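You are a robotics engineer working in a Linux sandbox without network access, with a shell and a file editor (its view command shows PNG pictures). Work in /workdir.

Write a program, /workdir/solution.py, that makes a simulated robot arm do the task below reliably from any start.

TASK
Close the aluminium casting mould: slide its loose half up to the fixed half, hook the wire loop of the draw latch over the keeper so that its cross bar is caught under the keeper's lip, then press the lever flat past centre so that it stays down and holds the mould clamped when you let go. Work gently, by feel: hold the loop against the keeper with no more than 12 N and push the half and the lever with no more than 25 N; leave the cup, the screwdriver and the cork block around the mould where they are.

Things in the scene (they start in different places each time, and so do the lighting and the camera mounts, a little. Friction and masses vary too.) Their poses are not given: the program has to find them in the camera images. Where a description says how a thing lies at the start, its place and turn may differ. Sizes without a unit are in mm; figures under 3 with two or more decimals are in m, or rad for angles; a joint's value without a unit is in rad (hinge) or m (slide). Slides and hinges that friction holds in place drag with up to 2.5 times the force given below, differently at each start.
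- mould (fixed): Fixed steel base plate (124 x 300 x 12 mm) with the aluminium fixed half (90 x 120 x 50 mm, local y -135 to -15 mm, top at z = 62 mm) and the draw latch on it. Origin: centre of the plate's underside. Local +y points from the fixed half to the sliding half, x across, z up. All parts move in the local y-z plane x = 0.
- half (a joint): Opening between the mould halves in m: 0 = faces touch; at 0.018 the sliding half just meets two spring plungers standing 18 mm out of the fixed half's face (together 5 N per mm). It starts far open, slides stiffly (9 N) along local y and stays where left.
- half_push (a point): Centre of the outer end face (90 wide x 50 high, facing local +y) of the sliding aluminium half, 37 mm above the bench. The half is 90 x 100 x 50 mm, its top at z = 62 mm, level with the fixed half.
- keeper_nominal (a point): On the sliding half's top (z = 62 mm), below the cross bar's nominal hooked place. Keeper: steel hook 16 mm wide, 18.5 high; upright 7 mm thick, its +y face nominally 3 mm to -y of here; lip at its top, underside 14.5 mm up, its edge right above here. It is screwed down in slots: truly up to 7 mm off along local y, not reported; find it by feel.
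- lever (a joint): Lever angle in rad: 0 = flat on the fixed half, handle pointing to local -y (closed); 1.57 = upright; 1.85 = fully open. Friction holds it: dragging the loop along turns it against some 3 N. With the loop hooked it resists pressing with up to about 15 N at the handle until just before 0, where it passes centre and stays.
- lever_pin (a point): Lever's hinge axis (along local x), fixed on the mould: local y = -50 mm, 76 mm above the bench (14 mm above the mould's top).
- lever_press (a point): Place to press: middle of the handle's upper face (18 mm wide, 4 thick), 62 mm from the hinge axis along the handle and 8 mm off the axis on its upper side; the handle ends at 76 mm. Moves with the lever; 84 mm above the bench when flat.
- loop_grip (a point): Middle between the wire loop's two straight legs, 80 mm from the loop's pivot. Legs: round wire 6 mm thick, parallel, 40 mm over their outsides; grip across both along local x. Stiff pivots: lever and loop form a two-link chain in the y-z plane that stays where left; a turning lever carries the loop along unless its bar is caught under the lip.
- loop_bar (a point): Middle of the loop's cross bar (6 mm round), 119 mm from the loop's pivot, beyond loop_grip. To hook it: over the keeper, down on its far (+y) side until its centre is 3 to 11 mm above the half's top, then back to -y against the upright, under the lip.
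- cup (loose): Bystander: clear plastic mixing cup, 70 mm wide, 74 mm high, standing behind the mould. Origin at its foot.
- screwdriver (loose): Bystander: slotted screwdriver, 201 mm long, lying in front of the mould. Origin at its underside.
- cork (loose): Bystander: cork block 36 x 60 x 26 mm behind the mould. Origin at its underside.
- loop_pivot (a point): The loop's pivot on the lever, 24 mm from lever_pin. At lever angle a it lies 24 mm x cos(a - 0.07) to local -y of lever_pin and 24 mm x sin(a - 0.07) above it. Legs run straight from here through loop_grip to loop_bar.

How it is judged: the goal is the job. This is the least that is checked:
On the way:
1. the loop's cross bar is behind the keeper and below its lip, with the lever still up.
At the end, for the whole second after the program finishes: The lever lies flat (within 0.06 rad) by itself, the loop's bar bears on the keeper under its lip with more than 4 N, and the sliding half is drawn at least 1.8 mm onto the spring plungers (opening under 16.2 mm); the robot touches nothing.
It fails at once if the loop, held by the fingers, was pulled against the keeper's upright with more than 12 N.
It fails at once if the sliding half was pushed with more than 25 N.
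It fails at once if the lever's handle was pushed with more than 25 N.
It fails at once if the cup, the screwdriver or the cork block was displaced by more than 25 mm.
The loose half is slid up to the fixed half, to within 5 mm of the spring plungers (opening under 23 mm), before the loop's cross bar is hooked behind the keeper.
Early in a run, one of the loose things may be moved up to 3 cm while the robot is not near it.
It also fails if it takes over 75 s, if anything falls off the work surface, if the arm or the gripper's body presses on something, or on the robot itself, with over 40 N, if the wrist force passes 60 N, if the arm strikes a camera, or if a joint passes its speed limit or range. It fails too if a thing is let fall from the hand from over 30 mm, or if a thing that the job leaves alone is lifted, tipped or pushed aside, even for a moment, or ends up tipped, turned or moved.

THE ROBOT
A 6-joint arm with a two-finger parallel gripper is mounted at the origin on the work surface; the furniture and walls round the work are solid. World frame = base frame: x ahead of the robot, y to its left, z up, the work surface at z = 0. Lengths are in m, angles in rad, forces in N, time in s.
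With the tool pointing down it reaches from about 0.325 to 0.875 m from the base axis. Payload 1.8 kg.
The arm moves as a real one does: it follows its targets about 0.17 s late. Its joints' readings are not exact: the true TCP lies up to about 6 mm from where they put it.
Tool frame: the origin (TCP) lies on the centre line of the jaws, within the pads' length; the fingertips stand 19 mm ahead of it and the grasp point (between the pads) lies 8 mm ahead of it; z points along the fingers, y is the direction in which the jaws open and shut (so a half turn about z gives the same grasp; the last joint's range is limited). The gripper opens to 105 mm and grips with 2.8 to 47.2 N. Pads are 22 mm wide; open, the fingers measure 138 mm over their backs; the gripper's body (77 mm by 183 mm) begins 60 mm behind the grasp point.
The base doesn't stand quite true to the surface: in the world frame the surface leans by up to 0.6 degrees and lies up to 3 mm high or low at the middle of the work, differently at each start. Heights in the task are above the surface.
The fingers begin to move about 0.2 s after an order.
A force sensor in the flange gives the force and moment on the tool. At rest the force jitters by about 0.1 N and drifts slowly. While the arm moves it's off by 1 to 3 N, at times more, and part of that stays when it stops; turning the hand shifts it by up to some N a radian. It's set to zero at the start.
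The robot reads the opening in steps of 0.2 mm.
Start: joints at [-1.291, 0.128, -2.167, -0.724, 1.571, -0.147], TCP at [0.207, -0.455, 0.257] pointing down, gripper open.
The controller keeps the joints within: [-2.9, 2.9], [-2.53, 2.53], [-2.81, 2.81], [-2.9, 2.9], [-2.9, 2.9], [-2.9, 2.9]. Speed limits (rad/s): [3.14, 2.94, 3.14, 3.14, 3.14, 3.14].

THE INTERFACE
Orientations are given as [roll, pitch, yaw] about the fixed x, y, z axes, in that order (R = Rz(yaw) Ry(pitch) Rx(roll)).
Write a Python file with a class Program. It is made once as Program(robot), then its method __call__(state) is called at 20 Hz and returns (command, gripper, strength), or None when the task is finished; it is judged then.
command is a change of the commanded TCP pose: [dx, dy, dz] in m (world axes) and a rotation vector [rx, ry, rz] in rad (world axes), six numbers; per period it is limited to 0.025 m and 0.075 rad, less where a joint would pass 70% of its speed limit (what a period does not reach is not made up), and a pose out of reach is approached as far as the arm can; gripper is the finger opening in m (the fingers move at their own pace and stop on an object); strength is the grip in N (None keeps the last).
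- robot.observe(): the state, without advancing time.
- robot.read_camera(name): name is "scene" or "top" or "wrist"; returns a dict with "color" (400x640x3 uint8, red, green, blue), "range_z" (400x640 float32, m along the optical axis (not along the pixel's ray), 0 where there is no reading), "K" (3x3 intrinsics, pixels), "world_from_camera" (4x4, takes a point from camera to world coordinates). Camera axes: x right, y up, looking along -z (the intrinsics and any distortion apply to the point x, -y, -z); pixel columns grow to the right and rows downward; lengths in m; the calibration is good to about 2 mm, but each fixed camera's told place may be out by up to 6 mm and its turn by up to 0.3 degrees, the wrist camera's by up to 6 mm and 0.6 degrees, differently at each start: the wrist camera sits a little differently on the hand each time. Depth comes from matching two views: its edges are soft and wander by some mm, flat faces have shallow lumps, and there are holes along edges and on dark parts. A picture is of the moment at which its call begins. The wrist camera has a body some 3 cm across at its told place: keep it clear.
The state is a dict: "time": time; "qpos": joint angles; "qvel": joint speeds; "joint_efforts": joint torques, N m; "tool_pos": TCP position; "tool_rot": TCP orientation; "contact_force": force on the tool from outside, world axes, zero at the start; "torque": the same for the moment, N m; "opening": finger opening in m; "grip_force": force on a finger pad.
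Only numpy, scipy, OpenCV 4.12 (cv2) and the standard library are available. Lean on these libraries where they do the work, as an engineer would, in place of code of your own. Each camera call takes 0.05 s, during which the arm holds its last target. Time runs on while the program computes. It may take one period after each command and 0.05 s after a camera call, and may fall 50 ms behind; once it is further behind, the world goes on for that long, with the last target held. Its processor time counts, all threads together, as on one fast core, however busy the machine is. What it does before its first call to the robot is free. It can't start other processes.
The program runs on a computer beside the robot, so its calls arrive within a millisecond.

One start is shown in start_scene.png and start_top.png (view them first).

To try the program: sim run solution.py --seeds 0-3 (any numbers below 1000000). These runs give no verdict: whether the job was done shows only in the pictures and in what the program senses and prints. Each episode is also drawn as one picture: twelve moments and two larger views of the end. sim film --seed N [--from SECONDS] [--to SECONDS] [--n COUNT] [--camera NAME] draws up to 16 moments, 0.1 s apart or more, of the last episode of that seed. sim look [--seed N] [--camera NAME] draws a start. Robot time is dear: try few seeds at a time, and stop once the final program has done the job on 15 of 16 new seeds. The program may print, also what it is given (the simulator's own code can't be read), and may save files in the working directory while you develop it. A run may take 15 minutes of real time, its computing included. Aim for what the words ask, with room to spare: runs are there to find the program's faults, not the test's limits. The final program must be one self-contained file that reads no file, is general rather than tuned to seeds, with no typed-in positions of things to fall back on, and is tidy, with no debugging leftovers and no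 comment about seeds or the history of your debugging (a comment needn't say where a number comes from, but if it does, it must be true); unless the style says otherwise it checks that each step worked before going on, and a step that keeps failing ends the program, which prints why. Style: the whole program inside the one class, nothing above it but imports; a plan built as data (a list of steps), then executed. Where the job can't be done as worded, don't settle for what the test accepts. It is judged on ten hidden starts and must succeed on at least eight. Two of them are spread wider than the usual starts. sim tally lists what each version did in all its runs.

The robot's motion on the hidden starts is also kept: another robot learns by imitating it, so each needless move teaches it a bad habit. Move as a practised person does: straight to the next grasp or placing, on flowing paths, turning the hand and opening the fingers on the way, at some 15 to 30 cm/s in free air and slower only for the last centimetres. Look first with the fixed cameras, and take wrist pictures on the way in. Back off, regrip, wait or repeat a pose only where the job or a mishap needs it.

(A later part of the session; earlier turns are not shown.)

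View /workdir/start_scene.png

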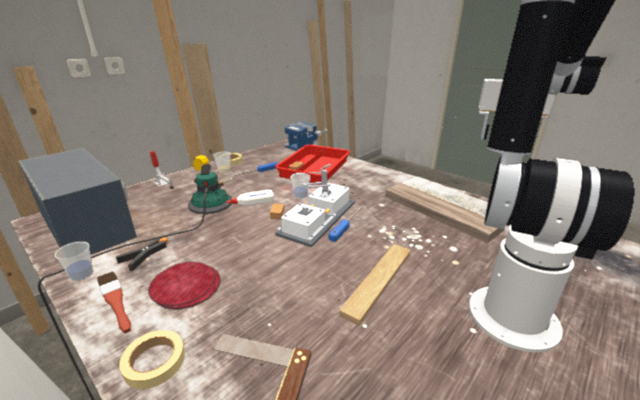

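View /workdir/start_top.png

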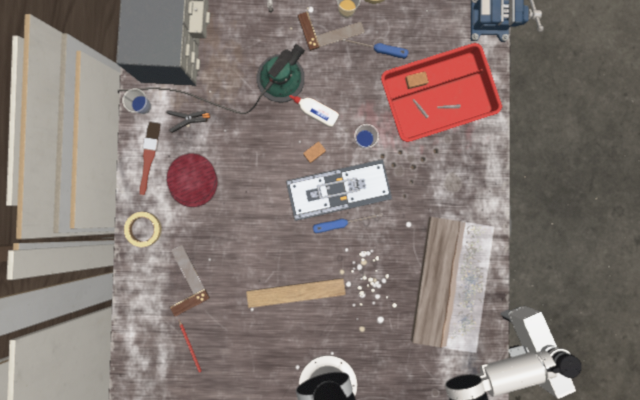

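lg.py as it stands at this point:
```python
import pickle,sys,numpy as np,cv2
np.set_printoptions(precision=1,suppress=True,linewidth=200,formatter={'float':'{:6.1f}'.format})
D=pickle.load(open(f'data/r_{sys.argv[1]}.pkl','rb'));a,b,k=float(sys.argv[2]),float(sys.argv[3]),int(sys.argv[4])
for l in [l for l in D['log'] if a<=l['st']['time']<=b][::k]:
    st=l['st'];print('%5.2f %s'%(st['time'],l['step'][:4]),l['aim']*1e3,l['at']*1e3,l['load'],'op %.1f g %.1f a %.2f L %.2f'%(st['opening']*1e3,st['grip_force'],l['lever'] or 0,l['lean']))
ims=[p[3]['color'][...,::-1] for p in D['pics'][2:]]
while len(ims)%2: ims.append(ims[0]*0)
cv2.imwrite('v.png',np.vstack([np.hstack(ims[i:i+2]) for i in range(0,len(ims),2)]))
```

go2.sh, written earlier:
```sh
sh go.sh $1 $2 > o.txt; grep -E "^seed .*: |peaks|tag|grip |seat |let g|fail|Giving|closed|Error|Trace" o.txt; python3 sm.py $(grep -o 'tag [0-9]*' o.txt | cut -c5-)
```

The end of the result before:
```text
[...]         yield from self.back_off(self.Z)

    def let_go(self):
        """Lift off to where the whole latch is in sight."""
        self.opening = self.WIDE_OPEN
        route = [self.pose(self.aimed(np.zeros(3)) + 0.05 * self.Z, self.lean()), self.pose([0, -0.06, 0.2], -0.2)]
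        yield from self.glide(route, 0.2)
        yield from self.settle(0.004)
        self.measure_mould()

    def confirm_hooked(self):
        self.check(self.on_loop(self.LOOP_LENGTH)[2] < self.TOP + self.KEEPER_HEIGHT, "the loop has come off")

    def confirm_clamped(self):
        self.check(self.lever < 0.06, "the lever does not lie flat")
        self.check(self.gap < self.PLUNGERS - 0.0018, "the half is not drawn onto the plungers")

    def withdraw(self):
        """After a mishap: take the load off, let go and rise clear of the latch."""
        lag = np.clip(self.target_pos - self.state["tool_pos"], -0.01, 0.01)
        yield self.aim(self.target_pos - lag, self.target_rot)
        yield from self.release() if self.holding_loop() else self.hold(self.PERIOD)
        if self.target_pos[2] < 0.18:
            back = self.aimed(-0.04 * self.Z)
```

```bash
cd /workdir; md5sum solution.py; sh go2.sh 1001-1007 | grep -vE "drawn|tag"
```

```text
1e808db60e5fce5caa78ff6df9453aa0  solution.py
seed 1001: ran (19.68 s, 0.18 s of it while the program computed)
  peaks (forces smoothed over 0.04 s; joint_speed as a share of its limit): {'wrist_N': 15.71, 'joint_speed': 0.35}
     9.23 grip  gap 17.5 lev 1.400 loop 0.560 [533.53 -54.83  -4.54] [ 1.09  0.51 13.05]
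    12.83 seat  gap 17.5 lev 1.387 loop -0.255 keeper [-0.73 60.41 60.74] bar-keeper [ 0.65 -1.83  8.75] Fmax [ 6.53 10.38  3.22] |F| 11.6
    18.33 let g gap 3.3 lev -0.000 loop -0.035 [532.19 -53.88  -3.96] [ 1.1   0.58 13.22]
    The mould is closed and latched.
seed 1002: ran (19.68 s, 0.18 s of it while the program computed)
  peaks (forces smoothed over 0.04 s; joint_speed as a share of its limit): {'wrist_N': 14.61, 'joint_speed': 0.3}
     9.23 grip  gap 17.7 lev 1.425 loop 0.525 [599.23 -20.53  -2.41] [ 0.63  0.41 -3.68]
    13.08 seat  gap 17.7 lev 1.348 loop -0.269 keeper [ 1.19 58.72 60.17] bar-keeper [-2.37 -1.51  7.08] Fmax [12.81 10.29  5.36] |F| 13.5
    18.33 let g gap 4.5 lev -0.000 loop -0.052 [599.4  -18.87  -1.57] [ 0.64  0.29 -3.65]
    The mould is closed and latched.
seed 1003: ran (18.72 s, 0.17 s of it while the program computed)
  peaks (forces smoothed over 0.04 s; joint_speed as a share of its limit): {'wrist_N': 14.53, 'joint_speed': 0.24}
     9.07 grip  gap 17.8 lev 1.625 loop 0.315 [569.9  -94.41  -2.96] [ 0.57 -0.18  6.35]
    12.02 seat  gap 17.8 lev 1.138 loop -0.232 keeper [ 0.07 55.85 61.32] bar-keeper [-0.53 -2.07  8.45] Fmax [9.31 9.17 8.16] |F| 14.9
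    17.37 let g gap 7.4 lev -0.000 loop -0.032 [569.39 -93.65  -2.74] [ 0.6  -0.24  6.41]
    The mould is closed and latched.
seed 1004: ran (19.57 s, 0.17 s of it while the program computed)
  peaks (forces smoothed over 0.04 s; joint_speed as a share of its limit): {'wrist_N': 16.33, 'joint_speed': 0.29}
     9.28 grip  gap 17.9 lev 1.679 loop 0.395 [498.79 -36.81  -4.47] [ 1.1   0.19 -3.33]
    12.93 seat  gap 17.9 lev 1.276 loop -0.249 keeper [ 0.44 58.03 60.68] bar-keeper [-0.37 -1.69  8.46] Fmax [14.12  9.96  3.43] |F| 15.0
    18.23 let g gap 5.0 lev 0.002 loop -0.036 [498.25 -35.78  -3.62] [ 1.11  0.15 -3.2 ]
    The mould is closed and latched.
seed 1005: ran (21.81 s, 0.16 s of it while the program computed)
  peaks (forces smoothed over 0.04 s; joint_speed as a share of its limit): {'wrist_N': 16.36, 'joint_speed': 0.27}
     9.41 grip  gap 17.6 lev 1.619 loop 0.467 [478.18  94.62  -3.61] [0.24 0.25 4.89]
    15.46 seat  gap 17.6 lev 0.814 loop -0.174 keeper [ 0.79 51.97 62.23] bar-keeper [-1.93 -2.85  9.49] Fmax [10.24  9.29  2.73] |F| 11.0
    20.46 let g gap 12.5 lev -0.000 loop -0.018 [477.9   96.24  -3.79] [0.33 0.16 5.14]
    The mould is closed and latched.
seed 1006: ran (19.27 s, 0.17 s of it while the program computed)
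  peaks (forces smoothed over 0.04 s; joint_speed as a share of its limit): {'wrist_N': 18.47, 'joint_speed': 0.3}
     9.02 grip  gap 17.4 lev 1.539 loop 0.574 [531.98  -9.03  -3.58] [ 0.52  0.13 -8.91]
    12.57 seat  gap 17.4 lev 1.336 loop -0.239 keeper [ 0.93 60.34 62.56] bar-keeper [-1.33 -2.3   8.18] Fmax [7.2  8.29 3.35] |F| 8.9
    17.92 let g gap 4.4 lev 0.001 loop -0.034 [532.64  -8.52  -3.6 ] [ 0.6  -0.   -8.93]
    The mould is closed and latched.
seed 1007: ran (18.87 s, 0.17 s of it while the program computed)
  peaks (forces smoothed over 0.04 s; joint_speed as a share of its limit): {'wrist_N': 14.73, 'joint_speed': 0.3}
     9.52 grip  gap 17.8 lev 1.629 loop 0.357 [536.33 130.04  -4.64] [ -0.05  -0.13 -10.29]
    12.52 seat  gap 17.8 lev 0.868 loop -0.202 keeper [ 1.5  51.77 61.54] bar-keeper [-1.34 -2.31  8.29] Fmax [7.8  7.08 1.92] |F| 8.4
    17.52 let g gap 12.0 lev -0.001 loop -0.036 [537.11 130.8   -4.5 ] [ -0.07  -0.17 -10.22]
    The mould is closed and latched.
28627 push drag 12.6 max 15.3 |15.5| | side 6.5 | seat 1.8s travel 8.7 drag 4.3 peak 10.2 end 9.3 vmax 19 vend 6 | press 15.9 stop 12.7 | T 18.3
76369 push drag 12.1 max 14.4 |15.4| | side 13.3 | seat 2.0s travel 7.5 drag 3.7 peak 9.9 end 7.9 vmax 16 vend 16 | press 14.7 stop 11.1 | T 18.3
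36834 push drag 12.1 max 14.4 |14.6| | side 9.3 | seat 1.5s travel 9.1 drag 4.7 peak 9.7 end 8.7 vmax 24 vend 10 | press 11.3 stop 11.3 | T 17.4
81084 push drag 12.2 max 14.9 |16.2| | side 14.3 | seat 2.0s travel 8.8 drag 4.6 peak 9.7 end 7.6 vmax 21 vend 12 | press 14.1 stop 14.1 | T 18.2
20522 push drag 12.2 max 14.9 |16.7| | side 13.1 | seat 4.4s travel 8.9 drag 6.9 peak 9.1 end 8.0 vmax 14 vend 2 | press 12.3 stop 12.3 | T 20.5
10776 push drag 12.8 max 16.3 |18.6| | side 12.7 | seat 1.7s travel 9.1 drag 4.2 peak 7.9 end 6.5 vmax 23 vend 12 | press 14.9 stop 10.3 | T 17.9
89195 push drag 12.4 max 14.8 |15.0| | side 9.7 | seat 1.5s travel 8.2 drag 4.1 peak 7.1 end 5.7 vmax 21 vend 12 | press 11.1 stop 11.1 | T 17.5
```

```bash
cd /workdir; python3 lg.py 28627 11.9 12.9 1; echo; python3 lg.py 76369 12.2 13.1 1; echo; python3 lg.py 81084 12.1 13 1; echo; python3 lg.py 20522 12 15.5 3
```

```text
11.93 seat [   1.1   59.5   68.7] [  -1.1   63.2   69.1] [   6.2    4.6    0.2] op 39.4 g 15.0 a 1.57 L 0.37
11.98 seat [   1.4   59.4   68.7] [  -1.2   63.2   69.0] [   6.5    4.2    0.0] op 39.4 g 15.0 a 1.57 L 0.37
12.03 seat [   1.6   59.3   68.7] [  -1.1   63.1   69.0] [   4.8    4.4    0.1] op 39.4 g 15.0 a 1.57 L 0.37
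12.08 seat [   1.8   59.2   68.7] [  -0.9   62.9   69.0] [   2.2    4.4    0.2] op 39.4 g 15.0 a 1.56 L 0.37
12.13 seat [   1.8   59.1   68.7] [  -0.8   62.8   69.0] [   1.1    5.0   -0.1] op 39.4 g 15.0 a 1.55 L 0.37
12.18 seat [   1.7   58.9   68.7] [  -0.6   62.3   69.0] [  -1.7    4.8   -0.4] op 39.4 g 15.0 a 1.53 L 0.36
12.23 seat [   1.5   58.7   68.7] [  -0.4   61.6   69.1] [  -4.5    4.4   -0.2] op 39.4 g 15.1 a 1.50 L 0.36
12.28 seat [   1.2   58.6   68.7] [  -0.3   61.0   69.1] [  -5.0    4.8   -0.3] op 39.4 g 15.0 a 1.48 L 0.36
12.33 seat [   1.0   58.4   68.7] [  -0.3   60.6   69.0] [  -4.4    4.5   -0.3] op 39.4 g 15.0 a 1.46 L 0.36
12.38 seat [   0.9   58.2   68.7] [  -0.4   60.3   69.1] [  -3.4    4.4   -0.3] op 39.4 g 15.0 a 1.45 L 0.36
12.43 seat [   0.7   58.0   68.7] [  -0.4   60.0   69.1] [  -2.3    4.5   -0.3] op 39.4 g 15.0 a 1.43 L 0.36
12.48 seat [   0.7   57.8   68.7] [  -0.5   59.7   69.1] [  -1.3    4.5   -0.5] op 39.4 g 15.0 a 1.42 L 0.36
12.53 seat [   0.7   57.6   68.7] [  -0.6   59.4   69.2] [  -0.5    4.7   -1.0] op 39.4 g 15.0 a 1.40 L 0.36
12.58 seat [   0.7   58.6   68.7] [  -0.5   59.1   69.2] [  -4.2    7.4   -0.1] op 39.4 g 15.0 a 1.39 L 0.36
12.63 seat [   0.7   58.6   68.7] [  -0.5   59.0   69.2] [  -4.7   10.4    1.9] op 39.4 g 15.0 a 1.39 L 0.36
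12.68 seat [   0.7   58.6   68.7] [  -0.5   59.0   69.2] [  -4.9   10.0    3.2] op 39.4 g 15.0 a 1.39 L 0.36
12.73 seat [   0.7   58.6   68.7] [  -0.5   59.0   69.2] [  -5.1    9.7    3.1] op 39.4 g 15.0 a 1.39 L 0.36
12.78 seat [   0.7   58.6   68.7] [  -0.5   59.0   69.2] [  -5.0    9.4    2.9] op 39.4 g 15.0 a 1.39 L 0.36
12.83 pres [   0.8    6.4   78.2] [   0.1    6.3   78.0] [  -0.2    0.5    0.2] op 43.6 g 0.0 a 1.39 L 0.36
12.88 pres [   0.7    6.7   80.6] [   0.5    5.8   78.2] [  -0.0    0.2    0.1] op 51.3 g 0.0 a 1.39 L 0.36

12.23 seat [  -1.1   57.3   68.2] [  -1.5   61.8   67.4] [   3.6    3.8   -0.1] op 39.4 g 15.0 a 1.52 L 0.37
12.28 seat [  -1.0   57.2   68.2] [  -1.5   61.6   67.4] [   3.1    3.9   -0.1] op 39.4 g 15.0 a 1.51 L 0.37
12.33 seat [  -0.8   57.1   68.2] [  -1.5   61.4   67.4] [   3.5    3.8   -0.6] op 39.4 g 15.0 a 1.50 L 0.37
12.38 seat [  -0.6   57.0   68.2] [  -1.5   61.3   67.4] [   3.1    3.9   -0.3] op 39.4 g 15.0 a 1.50 L 0.37
12.43 seat [  -0.5   56.9   68.2] [  -1.4   61.1   67.4] [   2.9    4.1   -0.6] op 39.4 g 15.0 a 1.49 L 0.37
12.48 seat [  -0.3   56.8   68.2] [  -1.4   61.0   67.4] [   3.2    4.2   -0.6] op 39.4 g 15.0 a 1.48 L 0.37
12.53 seat [  -0.2   56.7   68.2] [  -1.5   60.8   67.4] [   3.1    4.4   -0.4] op 39.4 g 15.0 a 1.47 L 0.37
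12.58 seat [  -0.0   56.5   68.2] [  -1.4   60.5   67.4] [   2.8    4.1   -0.5] op 39.4 g 15.0 a 1.46 L 0.37
12.63 seat [   0.1   56.4   68.2] [  -1.4   60.0   67.4] [   2.8    4.1   -0.4] op 39.4 g 15.0 a 1.44 L 0.37
12.68 seat [   0.3   56.3   68.2] [  -1.3   59.5   67.4] [   2.9    4.3   -0.5] op 39.4 g 15.0 a 1.42 L 0.37
12.73 seat [   0.4   56.1   68.2] [  -1.3   58.8   67.4] [   2.2    4.6   -0.8] op 39.4 g 15.0 a 1.38 L 0.36
12.78 seat [   0.5   55.9   68.2] [  -1.2   58.0   67.4] [   1.7    5.0   -0.8] op 39.4 g 15.0 a 1.35 L 0.36
12.83 seat [   0.5   56.9   68.2] [  -1.2   57.8   67.4] [  -0.2    9.3    2.9] op 39.4 g 15.0 a 1.35 L 0.36
12.88 seat [   0.5   56.9   68.2] [  -1.1   57.8   67.4] [  -1.7   10.3    5.1] op 39.4 g 15.0 a 1.35 L 0.36
12.93 seat [   0.5   56.9   68.2] [  -1.1   57.8   67.4] [  -0.7    9.3    5.0] op 39.4 g 15.0 a 1.35 L 0.36
12.98 seat [   0.5   56.9   68.2] [  -1.1   57.8   67.4] [  -0.5    8.5    5.2] op 39.4 g 15.0 a 1.35 L 0.36
13.03 seat [   0.5   56.9   68.2] [  -1.1   57.8   67.4] [  -0.8    8.3    5.4] op 39.4 g 15.0 a 1.35 L 0.36
13.08 pres [   0.6    4.8   77.6] [  -0.9    5.0   75.7] [   0.6    0.8    0.5] op 43.6 g 0.0 a 1.35 L 0.36

12.12 seat [  -1.3   56.5   68.7] [  -0.3   60.5   69.2] [   3.3    4.5   -1.8] op 39.4 g 14.9 a 1.46 L 0.36
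12.18 seat [  -1.1   56.3   68.7] [  -0.2   60.1   69.2] [   3.8    4.9   -1.9] op 39.4 g 14.9 a 1.44 L 0.36
12.22 seat [  -1.0   56.2   68.7] [  -0.2   59.8   69.2] [   3.1    4.8   -1.8] op 39.4 g 14.9 a 1.42 L 0.36
12.28 seat [  -0.8   56.1   68.7] [  -0.2   59.5   69.2] [   3.4    4.7   -2.3] op 39.4 g 14.9 a 1.41 L 0.36
12.32 seat [  -0.6   55.9   68.7] [  -0.2   59.2   69.2] [   3.4    4.6   -2.2] op 39.4 g 14.9 a 1.40 L 0.36
12.38 seat [  -0.5   55.8   68.7] [  -0.2   59.0   69.2] [   2.9    4.4   -2.3] op 39.4 g 14.9 a 1.39 L 0.36
12.43 seat [  -0.4   55.6   68.7] [  -0.3   58.7   69.2] [   1.2    5.1   -2.2] op 39.4 g 15.0 a 1.37 L 0.36
12.47 seat [  -0.4   55.5   68.7] [  -0.2   58.4   69.2] [   1.1    4.8   -2.0] op 39.4 g 15.0 a 1.36 L 0.36
12.53 seat [  -0.3   55.3   68.7] [  -0.2   58.0   69.1] [   1.1    4.9   -1.9] op 39.4 g 15.0 a 1.34 L 0.36
12.57 seat [  -0.3   55.1   68.7] [  -0.2   57.5   69.1] [   1.1    5.2   -1.9] op 39.4 g 15.0 a 1.31 L 0.36
12.62 seat [  -0.2   54.9   68.7] [  -0.1   56.9   69.1] [   0.9    5.6   -1.7] op 39.4 g 15.0 a 1.29 L 0.35
12.68 seat [  -0.2   55.9   68.7] [  -0.1   56.8   69.1] [  -0.9    9.0    2.3] op 39.4 g 15.0 a 1.28 L 0.35
12.72 seat [  -0.2   55.9   68.7] [  -0.0   56.7   69.1] [  -3.6   10.0    3.4] op 39.4 g 15.0 a 1.28 L 0.35
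12.78 seat [  -0.2   55.9   68.7] [  -0.0   56.7   69.1] [  -3.6    9.3    3.4] op 39.4 g 15.0 a 1.28 L 0.35
12.82 seat [  -0.2   55.9   68.7] [   0.0   56.8   69.1] [  -3.0    8.6    3.0] op 39.4 g 15.0 a 1.28 L 0.35
12.88 seat [  -0.2   55.9   68.7] [   0.0   56.8   69.1] [  -3.0    7.9    3.3] op 39.4 g 15.0 a 1.28 L 0.35
12.93 pres [   0.2    3.5   77.8] [   0.6    3.8   77.3] [   0.1    0.3   -0.0] op 43.6 g 0.0 a 1.28 L 0.35
12.97 pres [   0.2    3.8   80.3] [   0.6    3.3   77.3] [   0.1    0.2   -0.5] op 51.3 g 0.0 a 1.28 L 0.35

12.01 seat [  -1.3   51.0   70.2] [  -1.3   55.7   70.8] [   0.1    5.2   -1.9] op 39.4 g 15.0 a 1.21 L 0.33
12.16 seat [  -1.3   50.7   70.2] [  -1.2   54.9   71.0] [   0.4    5.7   -2.4] op 39.4 g 15.0 a 1.17 L 0.33
12.31 seat [  -1.2   50.4   70.2] [  -1.2   54.5   71.1] [   0.2    5.5   -2.4] op 39.4 g 15.0 a 1.14 L 0.33
12.46 seat [  -1.2   50.1   70.2] [  -1.2   54.2   71.1] [  -0.0    5.7   -2.0] op 39.4 g 15.0 a 1.13 L 0.33
12.61 seat [  -1.2   49.8   70.2] [  -1.2   53.9   71.2] [  -0.1    5.5   -1.9] op 39.4 g 15.0 a 1.11 L 0.32
12.76 seat [  -1.3   49.5   70.2] [  -1.2   53.7   71.3] [  -0.4    5.5   -1.8] op 39.4 g 15.0 a 1.10 L 0.32
12.91 seat [  -1.3   49.2   70.2] [  -1.2   53.4   71.3] [  -0.2    5.5   -2.0] op 39.4 g 15.0 a 1.08 L 0.32
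13.06 seat [  -1.3   48.9   70.2] [  -1.2   53.1   71.4] [  -0.1    5.3   -2.1] op 39.4 g 15.0 a 1.07 L 0.32
13.21 seat [  -1.3   48.6   70.2] [  -1.2   52.9   71.5] [  -0.0    5.7   -2.2] op 39.4 g 15.0 a 1.05 L 0.32
13.36 seat [  -1.3   48.3   70.2] [  -1.2   52.6   71.5] [  -0.0    5.8   -2.4] op 39.4 g 15.0 a 1.04 L 0.32
13.51 seat [  -1.3   48.0   70.2] [  -1.2   52.4   71.6] [  -0.3    6.2   -2.3] op 39.4 g 15.0 a 1.02 L 0.31
13.66 seat [  -1.4   47.7   70.2] [  -1.2   52.1   71.7] [  -0.7    6.3   -2.0] op 39.4 g 15.0 a 1.01 L 0.31
13.81 seat [  -1.5   47.4   70.2] [  -1.2   51.8   71.7] [  -0.7    6.2   -2.4] op 39.4 g 15.0 a 0.99 L 0.31
13.96 seat [  -1.5   47.1   70.2] [  -1.2   51.6   71.8] [  -0.5    6.6   -2.4] op 39.4 g 15.0 a 0.97 L 0.31
14.11 seat [  -1.6   46.8   70.2] [  -1.2   51.3   71.9] [  -0.2    7.0   -2.3] op 39.4 g 15.0 a 0.96 L 0.31
14.26 seat [  -1.6   46.5   70.2] [  -1.2   51.1   72.0] [   0.0    6.8   -2.4] op 39.4 g 15.0 a 0.94 L 0.30
14.41 seat [  -1.6   46.2   70.2] [  -1.2   50.8   72.1] [   0.0    7.2   -2.5] op 39.4 g 15.0 a 0.93 L 0.30
14.56 seat [  -1.5   45.9   70.2] [  -1.2   50.5   71.7] [   0.7    7.0   -2.0] op 39.4 g 15.0 a 0.90 L 0.30
14.71 seat [  -1.5   45.6   70.2] [  -1.2   50.2   71.6] [   0.2    7.1   -1.7] op 39.4 g 15.0 a 0.88 L 0.30
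14.86 seat [  -1.5   45.3   70.2] [  -1.2   49.9   71.6] [  -0.1    7.1   -2.1] op 39.4 g 15.0 a 0.86 L 0.29
15.01 seat [  -1.4   45.0   70.2] [  -1.2   49.7   71.6] [   0.4    7.2   -1.9] op 39.4 g 15.0 a 0.84 L 0.29
15.16 seat [  -1.5   44.7   70.2] [  -1.2   49.6   71.6] [  -1.1    8.6   -0.1] op 39.4 g 15.0 a 0.83 L 0.29
15.31 seat [  -1.5   45.7   70.2] [  -1.2   49.5   71.7] [  -1.1    8.8    0.3] op 39.4 g 15.0 a 0.81 L 0.29
15.46 pres [  -1.3   -6.9   75.9] [  -0.6   -3.7   76.4] [   0.2    0.3    0.4] op 43.6 g 0.0 a 0.81 L 0.29
```

```bash
cd /workdir; md5sum solution.py; sh go2.sh 1008-1014 | grep -vE "drawn|tag"; sim run solution.py --seeds 1015-1016
```

```text
1e808db60e5fce5caa78ff6df9453aa0  solution.py
seed 1008: ran (18.85 s, 0.2 s of it while the program computed)
  peaks (forces smoothed over 0.04 s; joint_speed as a share of its limit): {'wrist_N': 15.35, 'joint_speed': 0.37}
     9.20 grip  gap 17.7 lev 1.458 loop 0.621 [480.62  12.5   -1.43] [ 0.69 -0.76 17.23]
    12.60 seat  gap 17.7 lev 0.951 loop -0.222 keeper [-0.83 52.43 61.82] bar-keeper [-0.13 -2.04  6.46] Fmax [8.43 7.99 9.74] |F| 14.1
    17.50 let g gap 11.1 lev 0.003 loop -0.057 [479.36  13.13  -1.19] [ 0.69 -0.69 17.58]
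    The mould is closed and latched.
seed 1009: ran (19.55 s, 0.2 s of it while the program computed)
  peaks (forces smoothed over 0.04 s; joint_speed as a share of its limit): {'wrist_N': 14.57, 'joint_speed': 0.3}
     9.85 grip  gap 17.6 lev 1.457 loop 0.526 [487.42 120.27  -2.27] [ 1.15 -0.06 -7.1 ]
    13.10 seat  gap 17.6 lev 1.088 loop -0.240 keeper [ 1.12 54.11 59.94] bar-keeper [-1.51 -1.53  8.5 ] Fmax [7.18 8.48 2.31] |F| 8.8
    18.20 let g gap 8.3 lev 0.002 loop -0.039 [487.47 121.31  -1.33] [ 1.2   0.01 -7.02]
    The mould is closed and latched.
seed 1010: ran (19.23 s, 0.18 s of it while the program computed)
  peaks (forces smoothed over 0.04 s; joint_speed as a share of its limit): {'wrist_N': 16.87, 'joint_speed': 0.34}
     9.38 grip  gap 17.4 lev 1.416 loop 0.539 [603.1  -54.22  -1.92] [ 0.09 -0.18 16.86]
    13.03 seat  gap 17.4 lev 0.734 loop -0.178 keeper [ 1.11 50.73 62.95] bar-keeper [-1.65 -3.24  7.52] Fmax [6.99 6.92 1.3 ] |F| 8.3
    17.88 let g gap 14.2 lev 0.002 loop -0.050 [602.34 -52.94  -2.08] [ 0.13 -0.13 17.05]
    The mould is closed and latched.
seed 1011: ran (18.79 s, 0.19 s of it while the program computed)
  peaks (forces smoothed over 0.04 s; joint_speed as a share of its limit): {'wrist_N': 14.55, 'joint_speed': 0.32}
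     9.19 grip  gap 17.6 lev 1.527 loop 0.511 [495.67  79.01  -1.82] [  0.18   0.59 -13.82]
    12.59 seat  gap 17.6 lev 0.758 loop -0.170 keeper [-0.06 50.87 62.01] bar-keeper [ 0.62 -2.43  9.46] Fmax [7.88 8.05 3.09] |F| 8.6
    17.44 let g gap 13.2 lev 0.002 loop -0.023 [495.37  79.84  -1.87] [  0.25   0.57 -13.64]
    The mould is closed and latched.
seed 1012: ran (20.16 s, 0.16 s of it while the program computed)
  peaks (forces smoothed over 0.04 s; joint_speed as a share of its limit): {'wrist_N': 15.25, 'joint_speed': 0.33}
     9.56 grip  gap 17.1 lev 1.420 loop 0.664 [556.6   79.17  -0.2 ] [-0.13  0.04 13.05]
    13.71 seat  gap 17.1 lev 1.023 loop -0.228 keeper [-0.76 53.81 61.39] bar-keeper [-1.35 -2.01  6.89] Fmax [11.45  6.26  7.24] |F| 11.5
    18.81 let g gap 9.9 lev -0.000 loop -0.047 [555.26  80.24  -0.13] [-0.12  0.02 13.26]
    The mould is closed and latched.
seed 1013: ran (19.13 s, 0.18 s of it while the program computed)
  peaks (forces smoothed over 0.04 s; joint_speed as a share of its limit): {'wrist_N': 15.34, 'joint_speed': 0.31}
     9.18 grip  gap 17.5 lev 1.444 loop 0.618 [ 556.91 -111.76   -6.47] [ 0.66  0.81 -1.46]
    12.63 seat  gap 17.5 lev 1.166 loop -0.224 keeper [ 0.68 56.89 62.01] bar-keeper [-0.88 -1.98  8.83] Fmax [7.35 5.62 3.91] |F| 8.8
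    17.78 let g gap 7.8 lev 0.002 loop -0.027 [ 557.14 -111.2    -6.37] [ 0.61  0.83 -1.49]
    The mould is closed and latched.
seed 1014: ran (20.15 s, 0.15 s of it while the program computed)
  peaks (forces smoothed over 0.04 s; joint_speed as a share of its limit): {'wrist_N': 15.78, 'joint_speed': 0.28}
     9.60 grip  gap 17.4 lev 1.536 loop 0.469 [494.46  98.52  -4.59] [ 0.14 -0.33 17.13]
    13.30 seat  gap 17.4 lev 1.427 loop -0.248 keeper [ 0.83 61.49 61.08] bar-keeper [-3.31 -1.57  9.11] Fmax [12.93  7.23  1.52] |F| 13.3
    18.80 let g gap 2.6 lev 0.001 loop -0.026 [493.8   99.77  -4.14] [ 0.21 -0.41 17.39]
    The mould is closed and latched.
41724 push drag 12.6 max 15.3 |15.7| | side 8.4 | seat 1.5s travel 8.9 drag 3.7 peak 7.6 end 5.2 vmax 25 vend 9 | press 14.3 stop 14.3 | T 17.5
87261 push drag 12.3 max 14.9 |14.9| | side 13.6 | seat 1.4s travel 7.4 drag 3.5 peak 8.5 end 6.7 vmax 21 vend 10 | press 11.7 stop 11.7 | T 18.2
53920 push drag 12.0 max 15.3 |17.3| | side 7.0 | seat 1.9s travel 9.6 drag 5.0 peak 7.3 end 5.6 vmax 16 vend 9 | press 10.8 stop 10.8 | T 17.9
16829 push drag 12.5 max 14.5 |14.8| | side 11.9 | seat 1.6s travel 8.5 drag 5.0 peak 8.2 end 5.9 vmax 23 vend 4 | press 11.9 stop 11.9 | T 17.4
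72242 push drag 12.3 max 15.2 |15.7| | side 11.4 | seat 2.1s travel 9.4 drag 3.2 peak 6.3 end 4.3 vmax 14 vend 5 | press 11.3 stop 11.3 | T 18.8
50153 push drag 12.0 max 14.3 |15.6| | side 7.4 | seat 1.6s travel 9.0 drag 3.1 peak 5.4 end 4.3 vmax 19 vend 4 | press 12.2 stop 12.2 | T 17.8
62162 push drag 12.1 max 14.8 |14.9| | side 12.9 | seat 2.0s travel 8.7 drag 3.3 peak 7.3 end 6.7 vmax 17 vend 9 | press 15.9 stop 14.6 | T 18.8
seed 1015: ran (18.62 s, 0.22 s of it while the program computed)
  peaks (forces smoothed over 0.04 s; joint_speed as a share of its limit): {'wrist_N': 15.05, 'joint_speed': 0.33}
  printed:
    The mould is closed and latched.
seed 1016: ran (20.27 s, 0.23 s of it while the program computed)
  peaks (forces smoothed over 0.04 s; joint_speed as a share of its limit): {'wrist_N': 15.63, 'joint_speed': 0.31}
  printed:
    The mould is closed and latched.
seed 1015 drawn, picture: /workdir/pics/film_43_1015.png
seed 1016 drawn, picture: /workdir/pics/film_43_1016.png
2 run
```

```bash
cd /workdir; python3 - <<'E'
import cv2,glob,numpy as np
ims=[cv2.imread(glob.glob(f'pics/film_*_{s}.png')[0])[675:1125,60:500] for s in range(1001,1017)]
cv2.imwrite('v.png',np.vstack([np.hstack(ims[i:i+4]) for i in range(0,16,4)]))
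E
sim tally | tail -30
```

View /workdir/v.png

View /workdir/pics/film_43_1016.png

```text
version 1, probe0.py: 6 runs, on seeds 0-5; peak wrist force 0 N, highest fall 0 mm, largest shift of a thing to be left alone 0 mm
version 2, probe1.py: 3 runs, on seeds 0-2; peak wrist force 16 N, highest fall 0 mm, largest shift of a thing to be left alone 0 mm
version 3, dev.py: 1 runs, on seeds 0; peak wrist force 13 N, highest fall 0 mm, largest shift of a thing to be left alone 0 mm
version 4, dev.py: 1 runs, on seeds 0; peak wrist force 14 N, highest fall 0 mm, largest shift of a thing to be left alone 0 mm
version 5, dev.py: 4 runs, on seeds 1-4; peak wrist force 19 N, highest fall 0 mm, largest shift of a thing to be left alone 0 mm
version 6, dev.py: 4 runs, on seeds 3-6; peak wrist force 16 N, highest fall 0 mm, largest shift of a thing to be left alone 0 mm
version 7, dev.py: 5 runs, on seeds 3,6-9; peak wrist force 18 N, highest fall 0 mm, largest shift of a thing to be left alone 0 mm
version 8, dev.py: 1 runs, on seeds 10; peak wrist force 26 N, highest fall 0 mm, largest shift of a thing to be left alone 0 mm
version 9, dev.py: 1 runs, on seeds 11; peak wrist force 14 N, highest fall 0 mm, largest shift of a thing to be left alone 0 mm
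version 10, dev.py: 1 runs, on seeds 10; peak wrist force 14 N, highest fall 0 mm, largest shift of a thing to be left alone 0 mm
version 11, dev.py: 14 runs, on seeds 1001-1014; peak wrist force 18 N, highest fall 0 mm, largest shift of a thing to be left alone 0 mm
version 12, solution.py as it stands: 2 runs, on seeds 1015-1016; peak wrist force 16 N, highest fall 0 mm, largest shift of a thing to be left alone 0 mm
```

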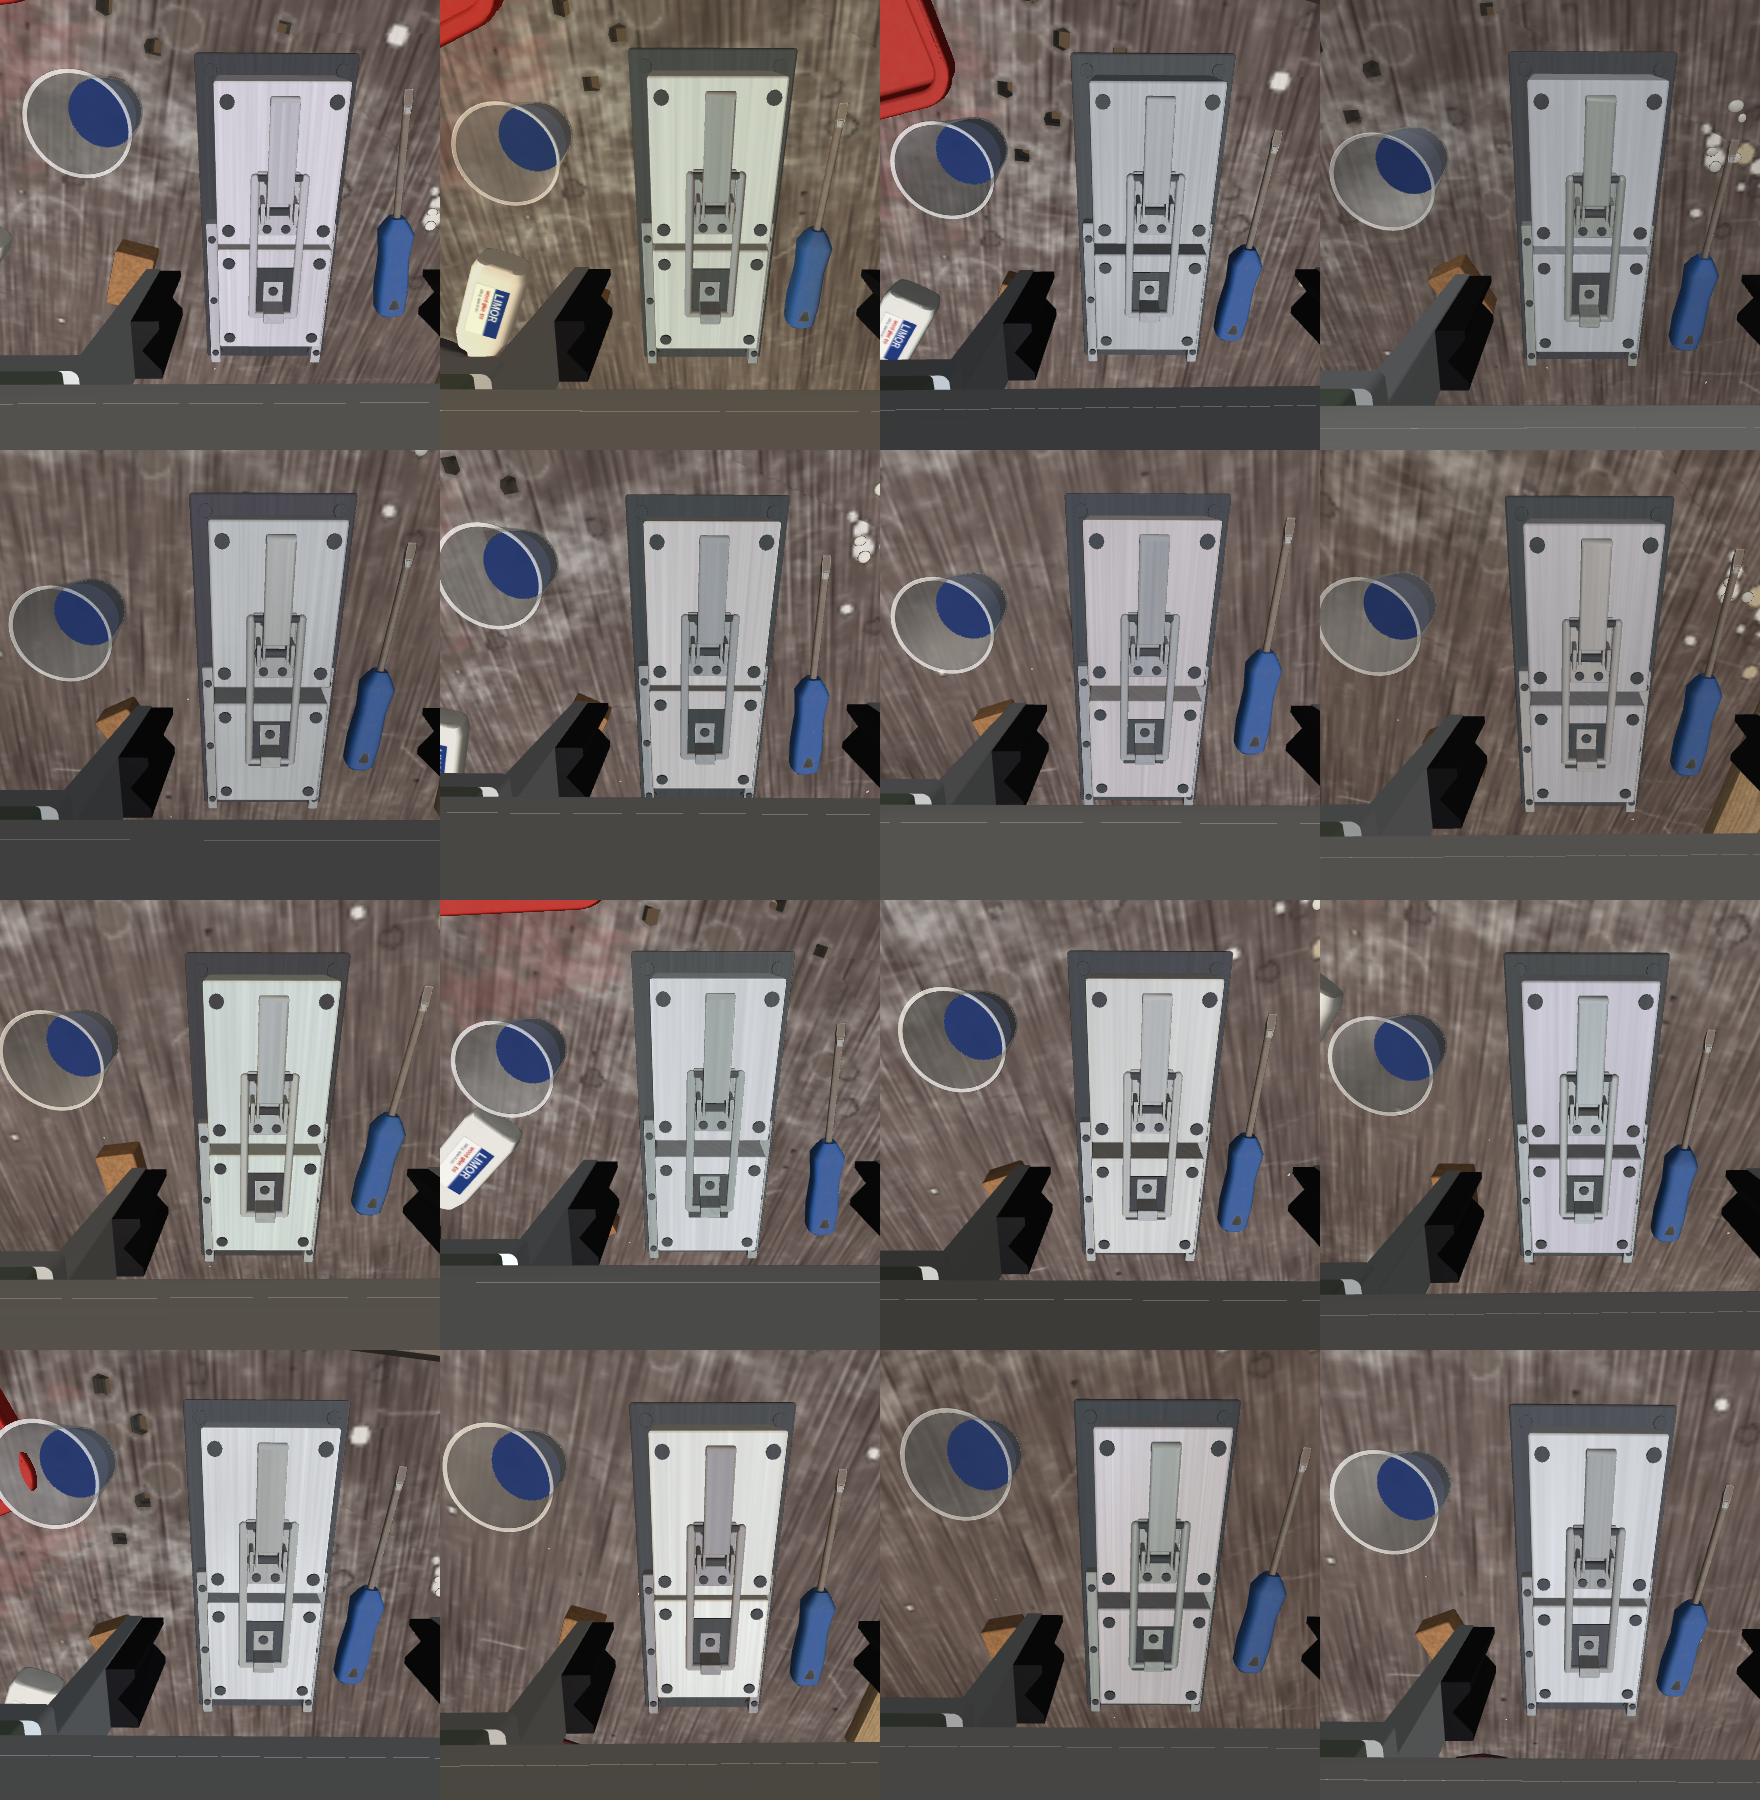

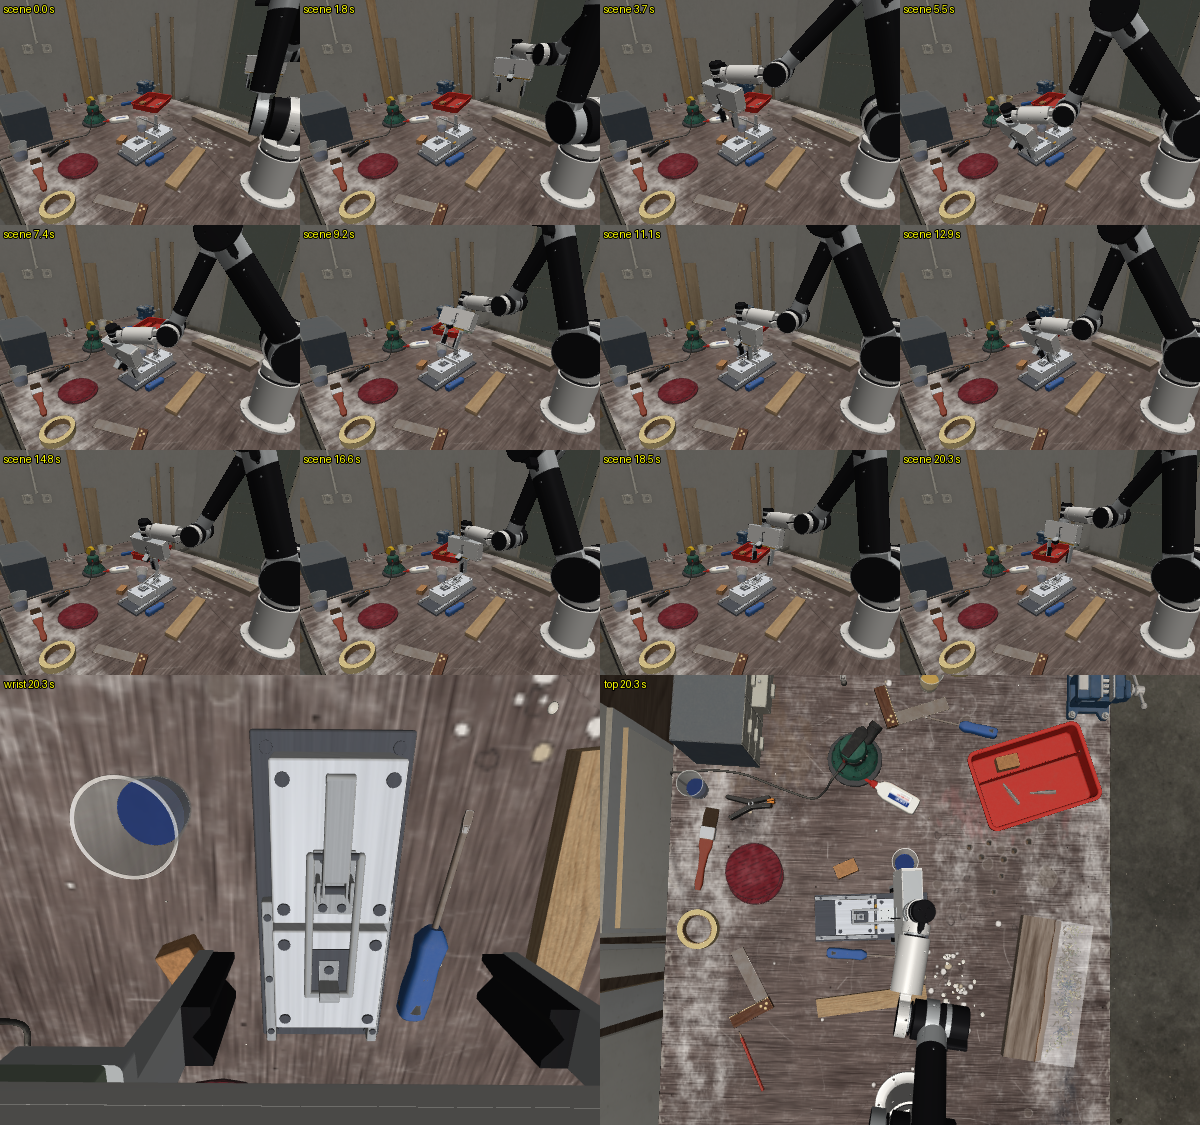

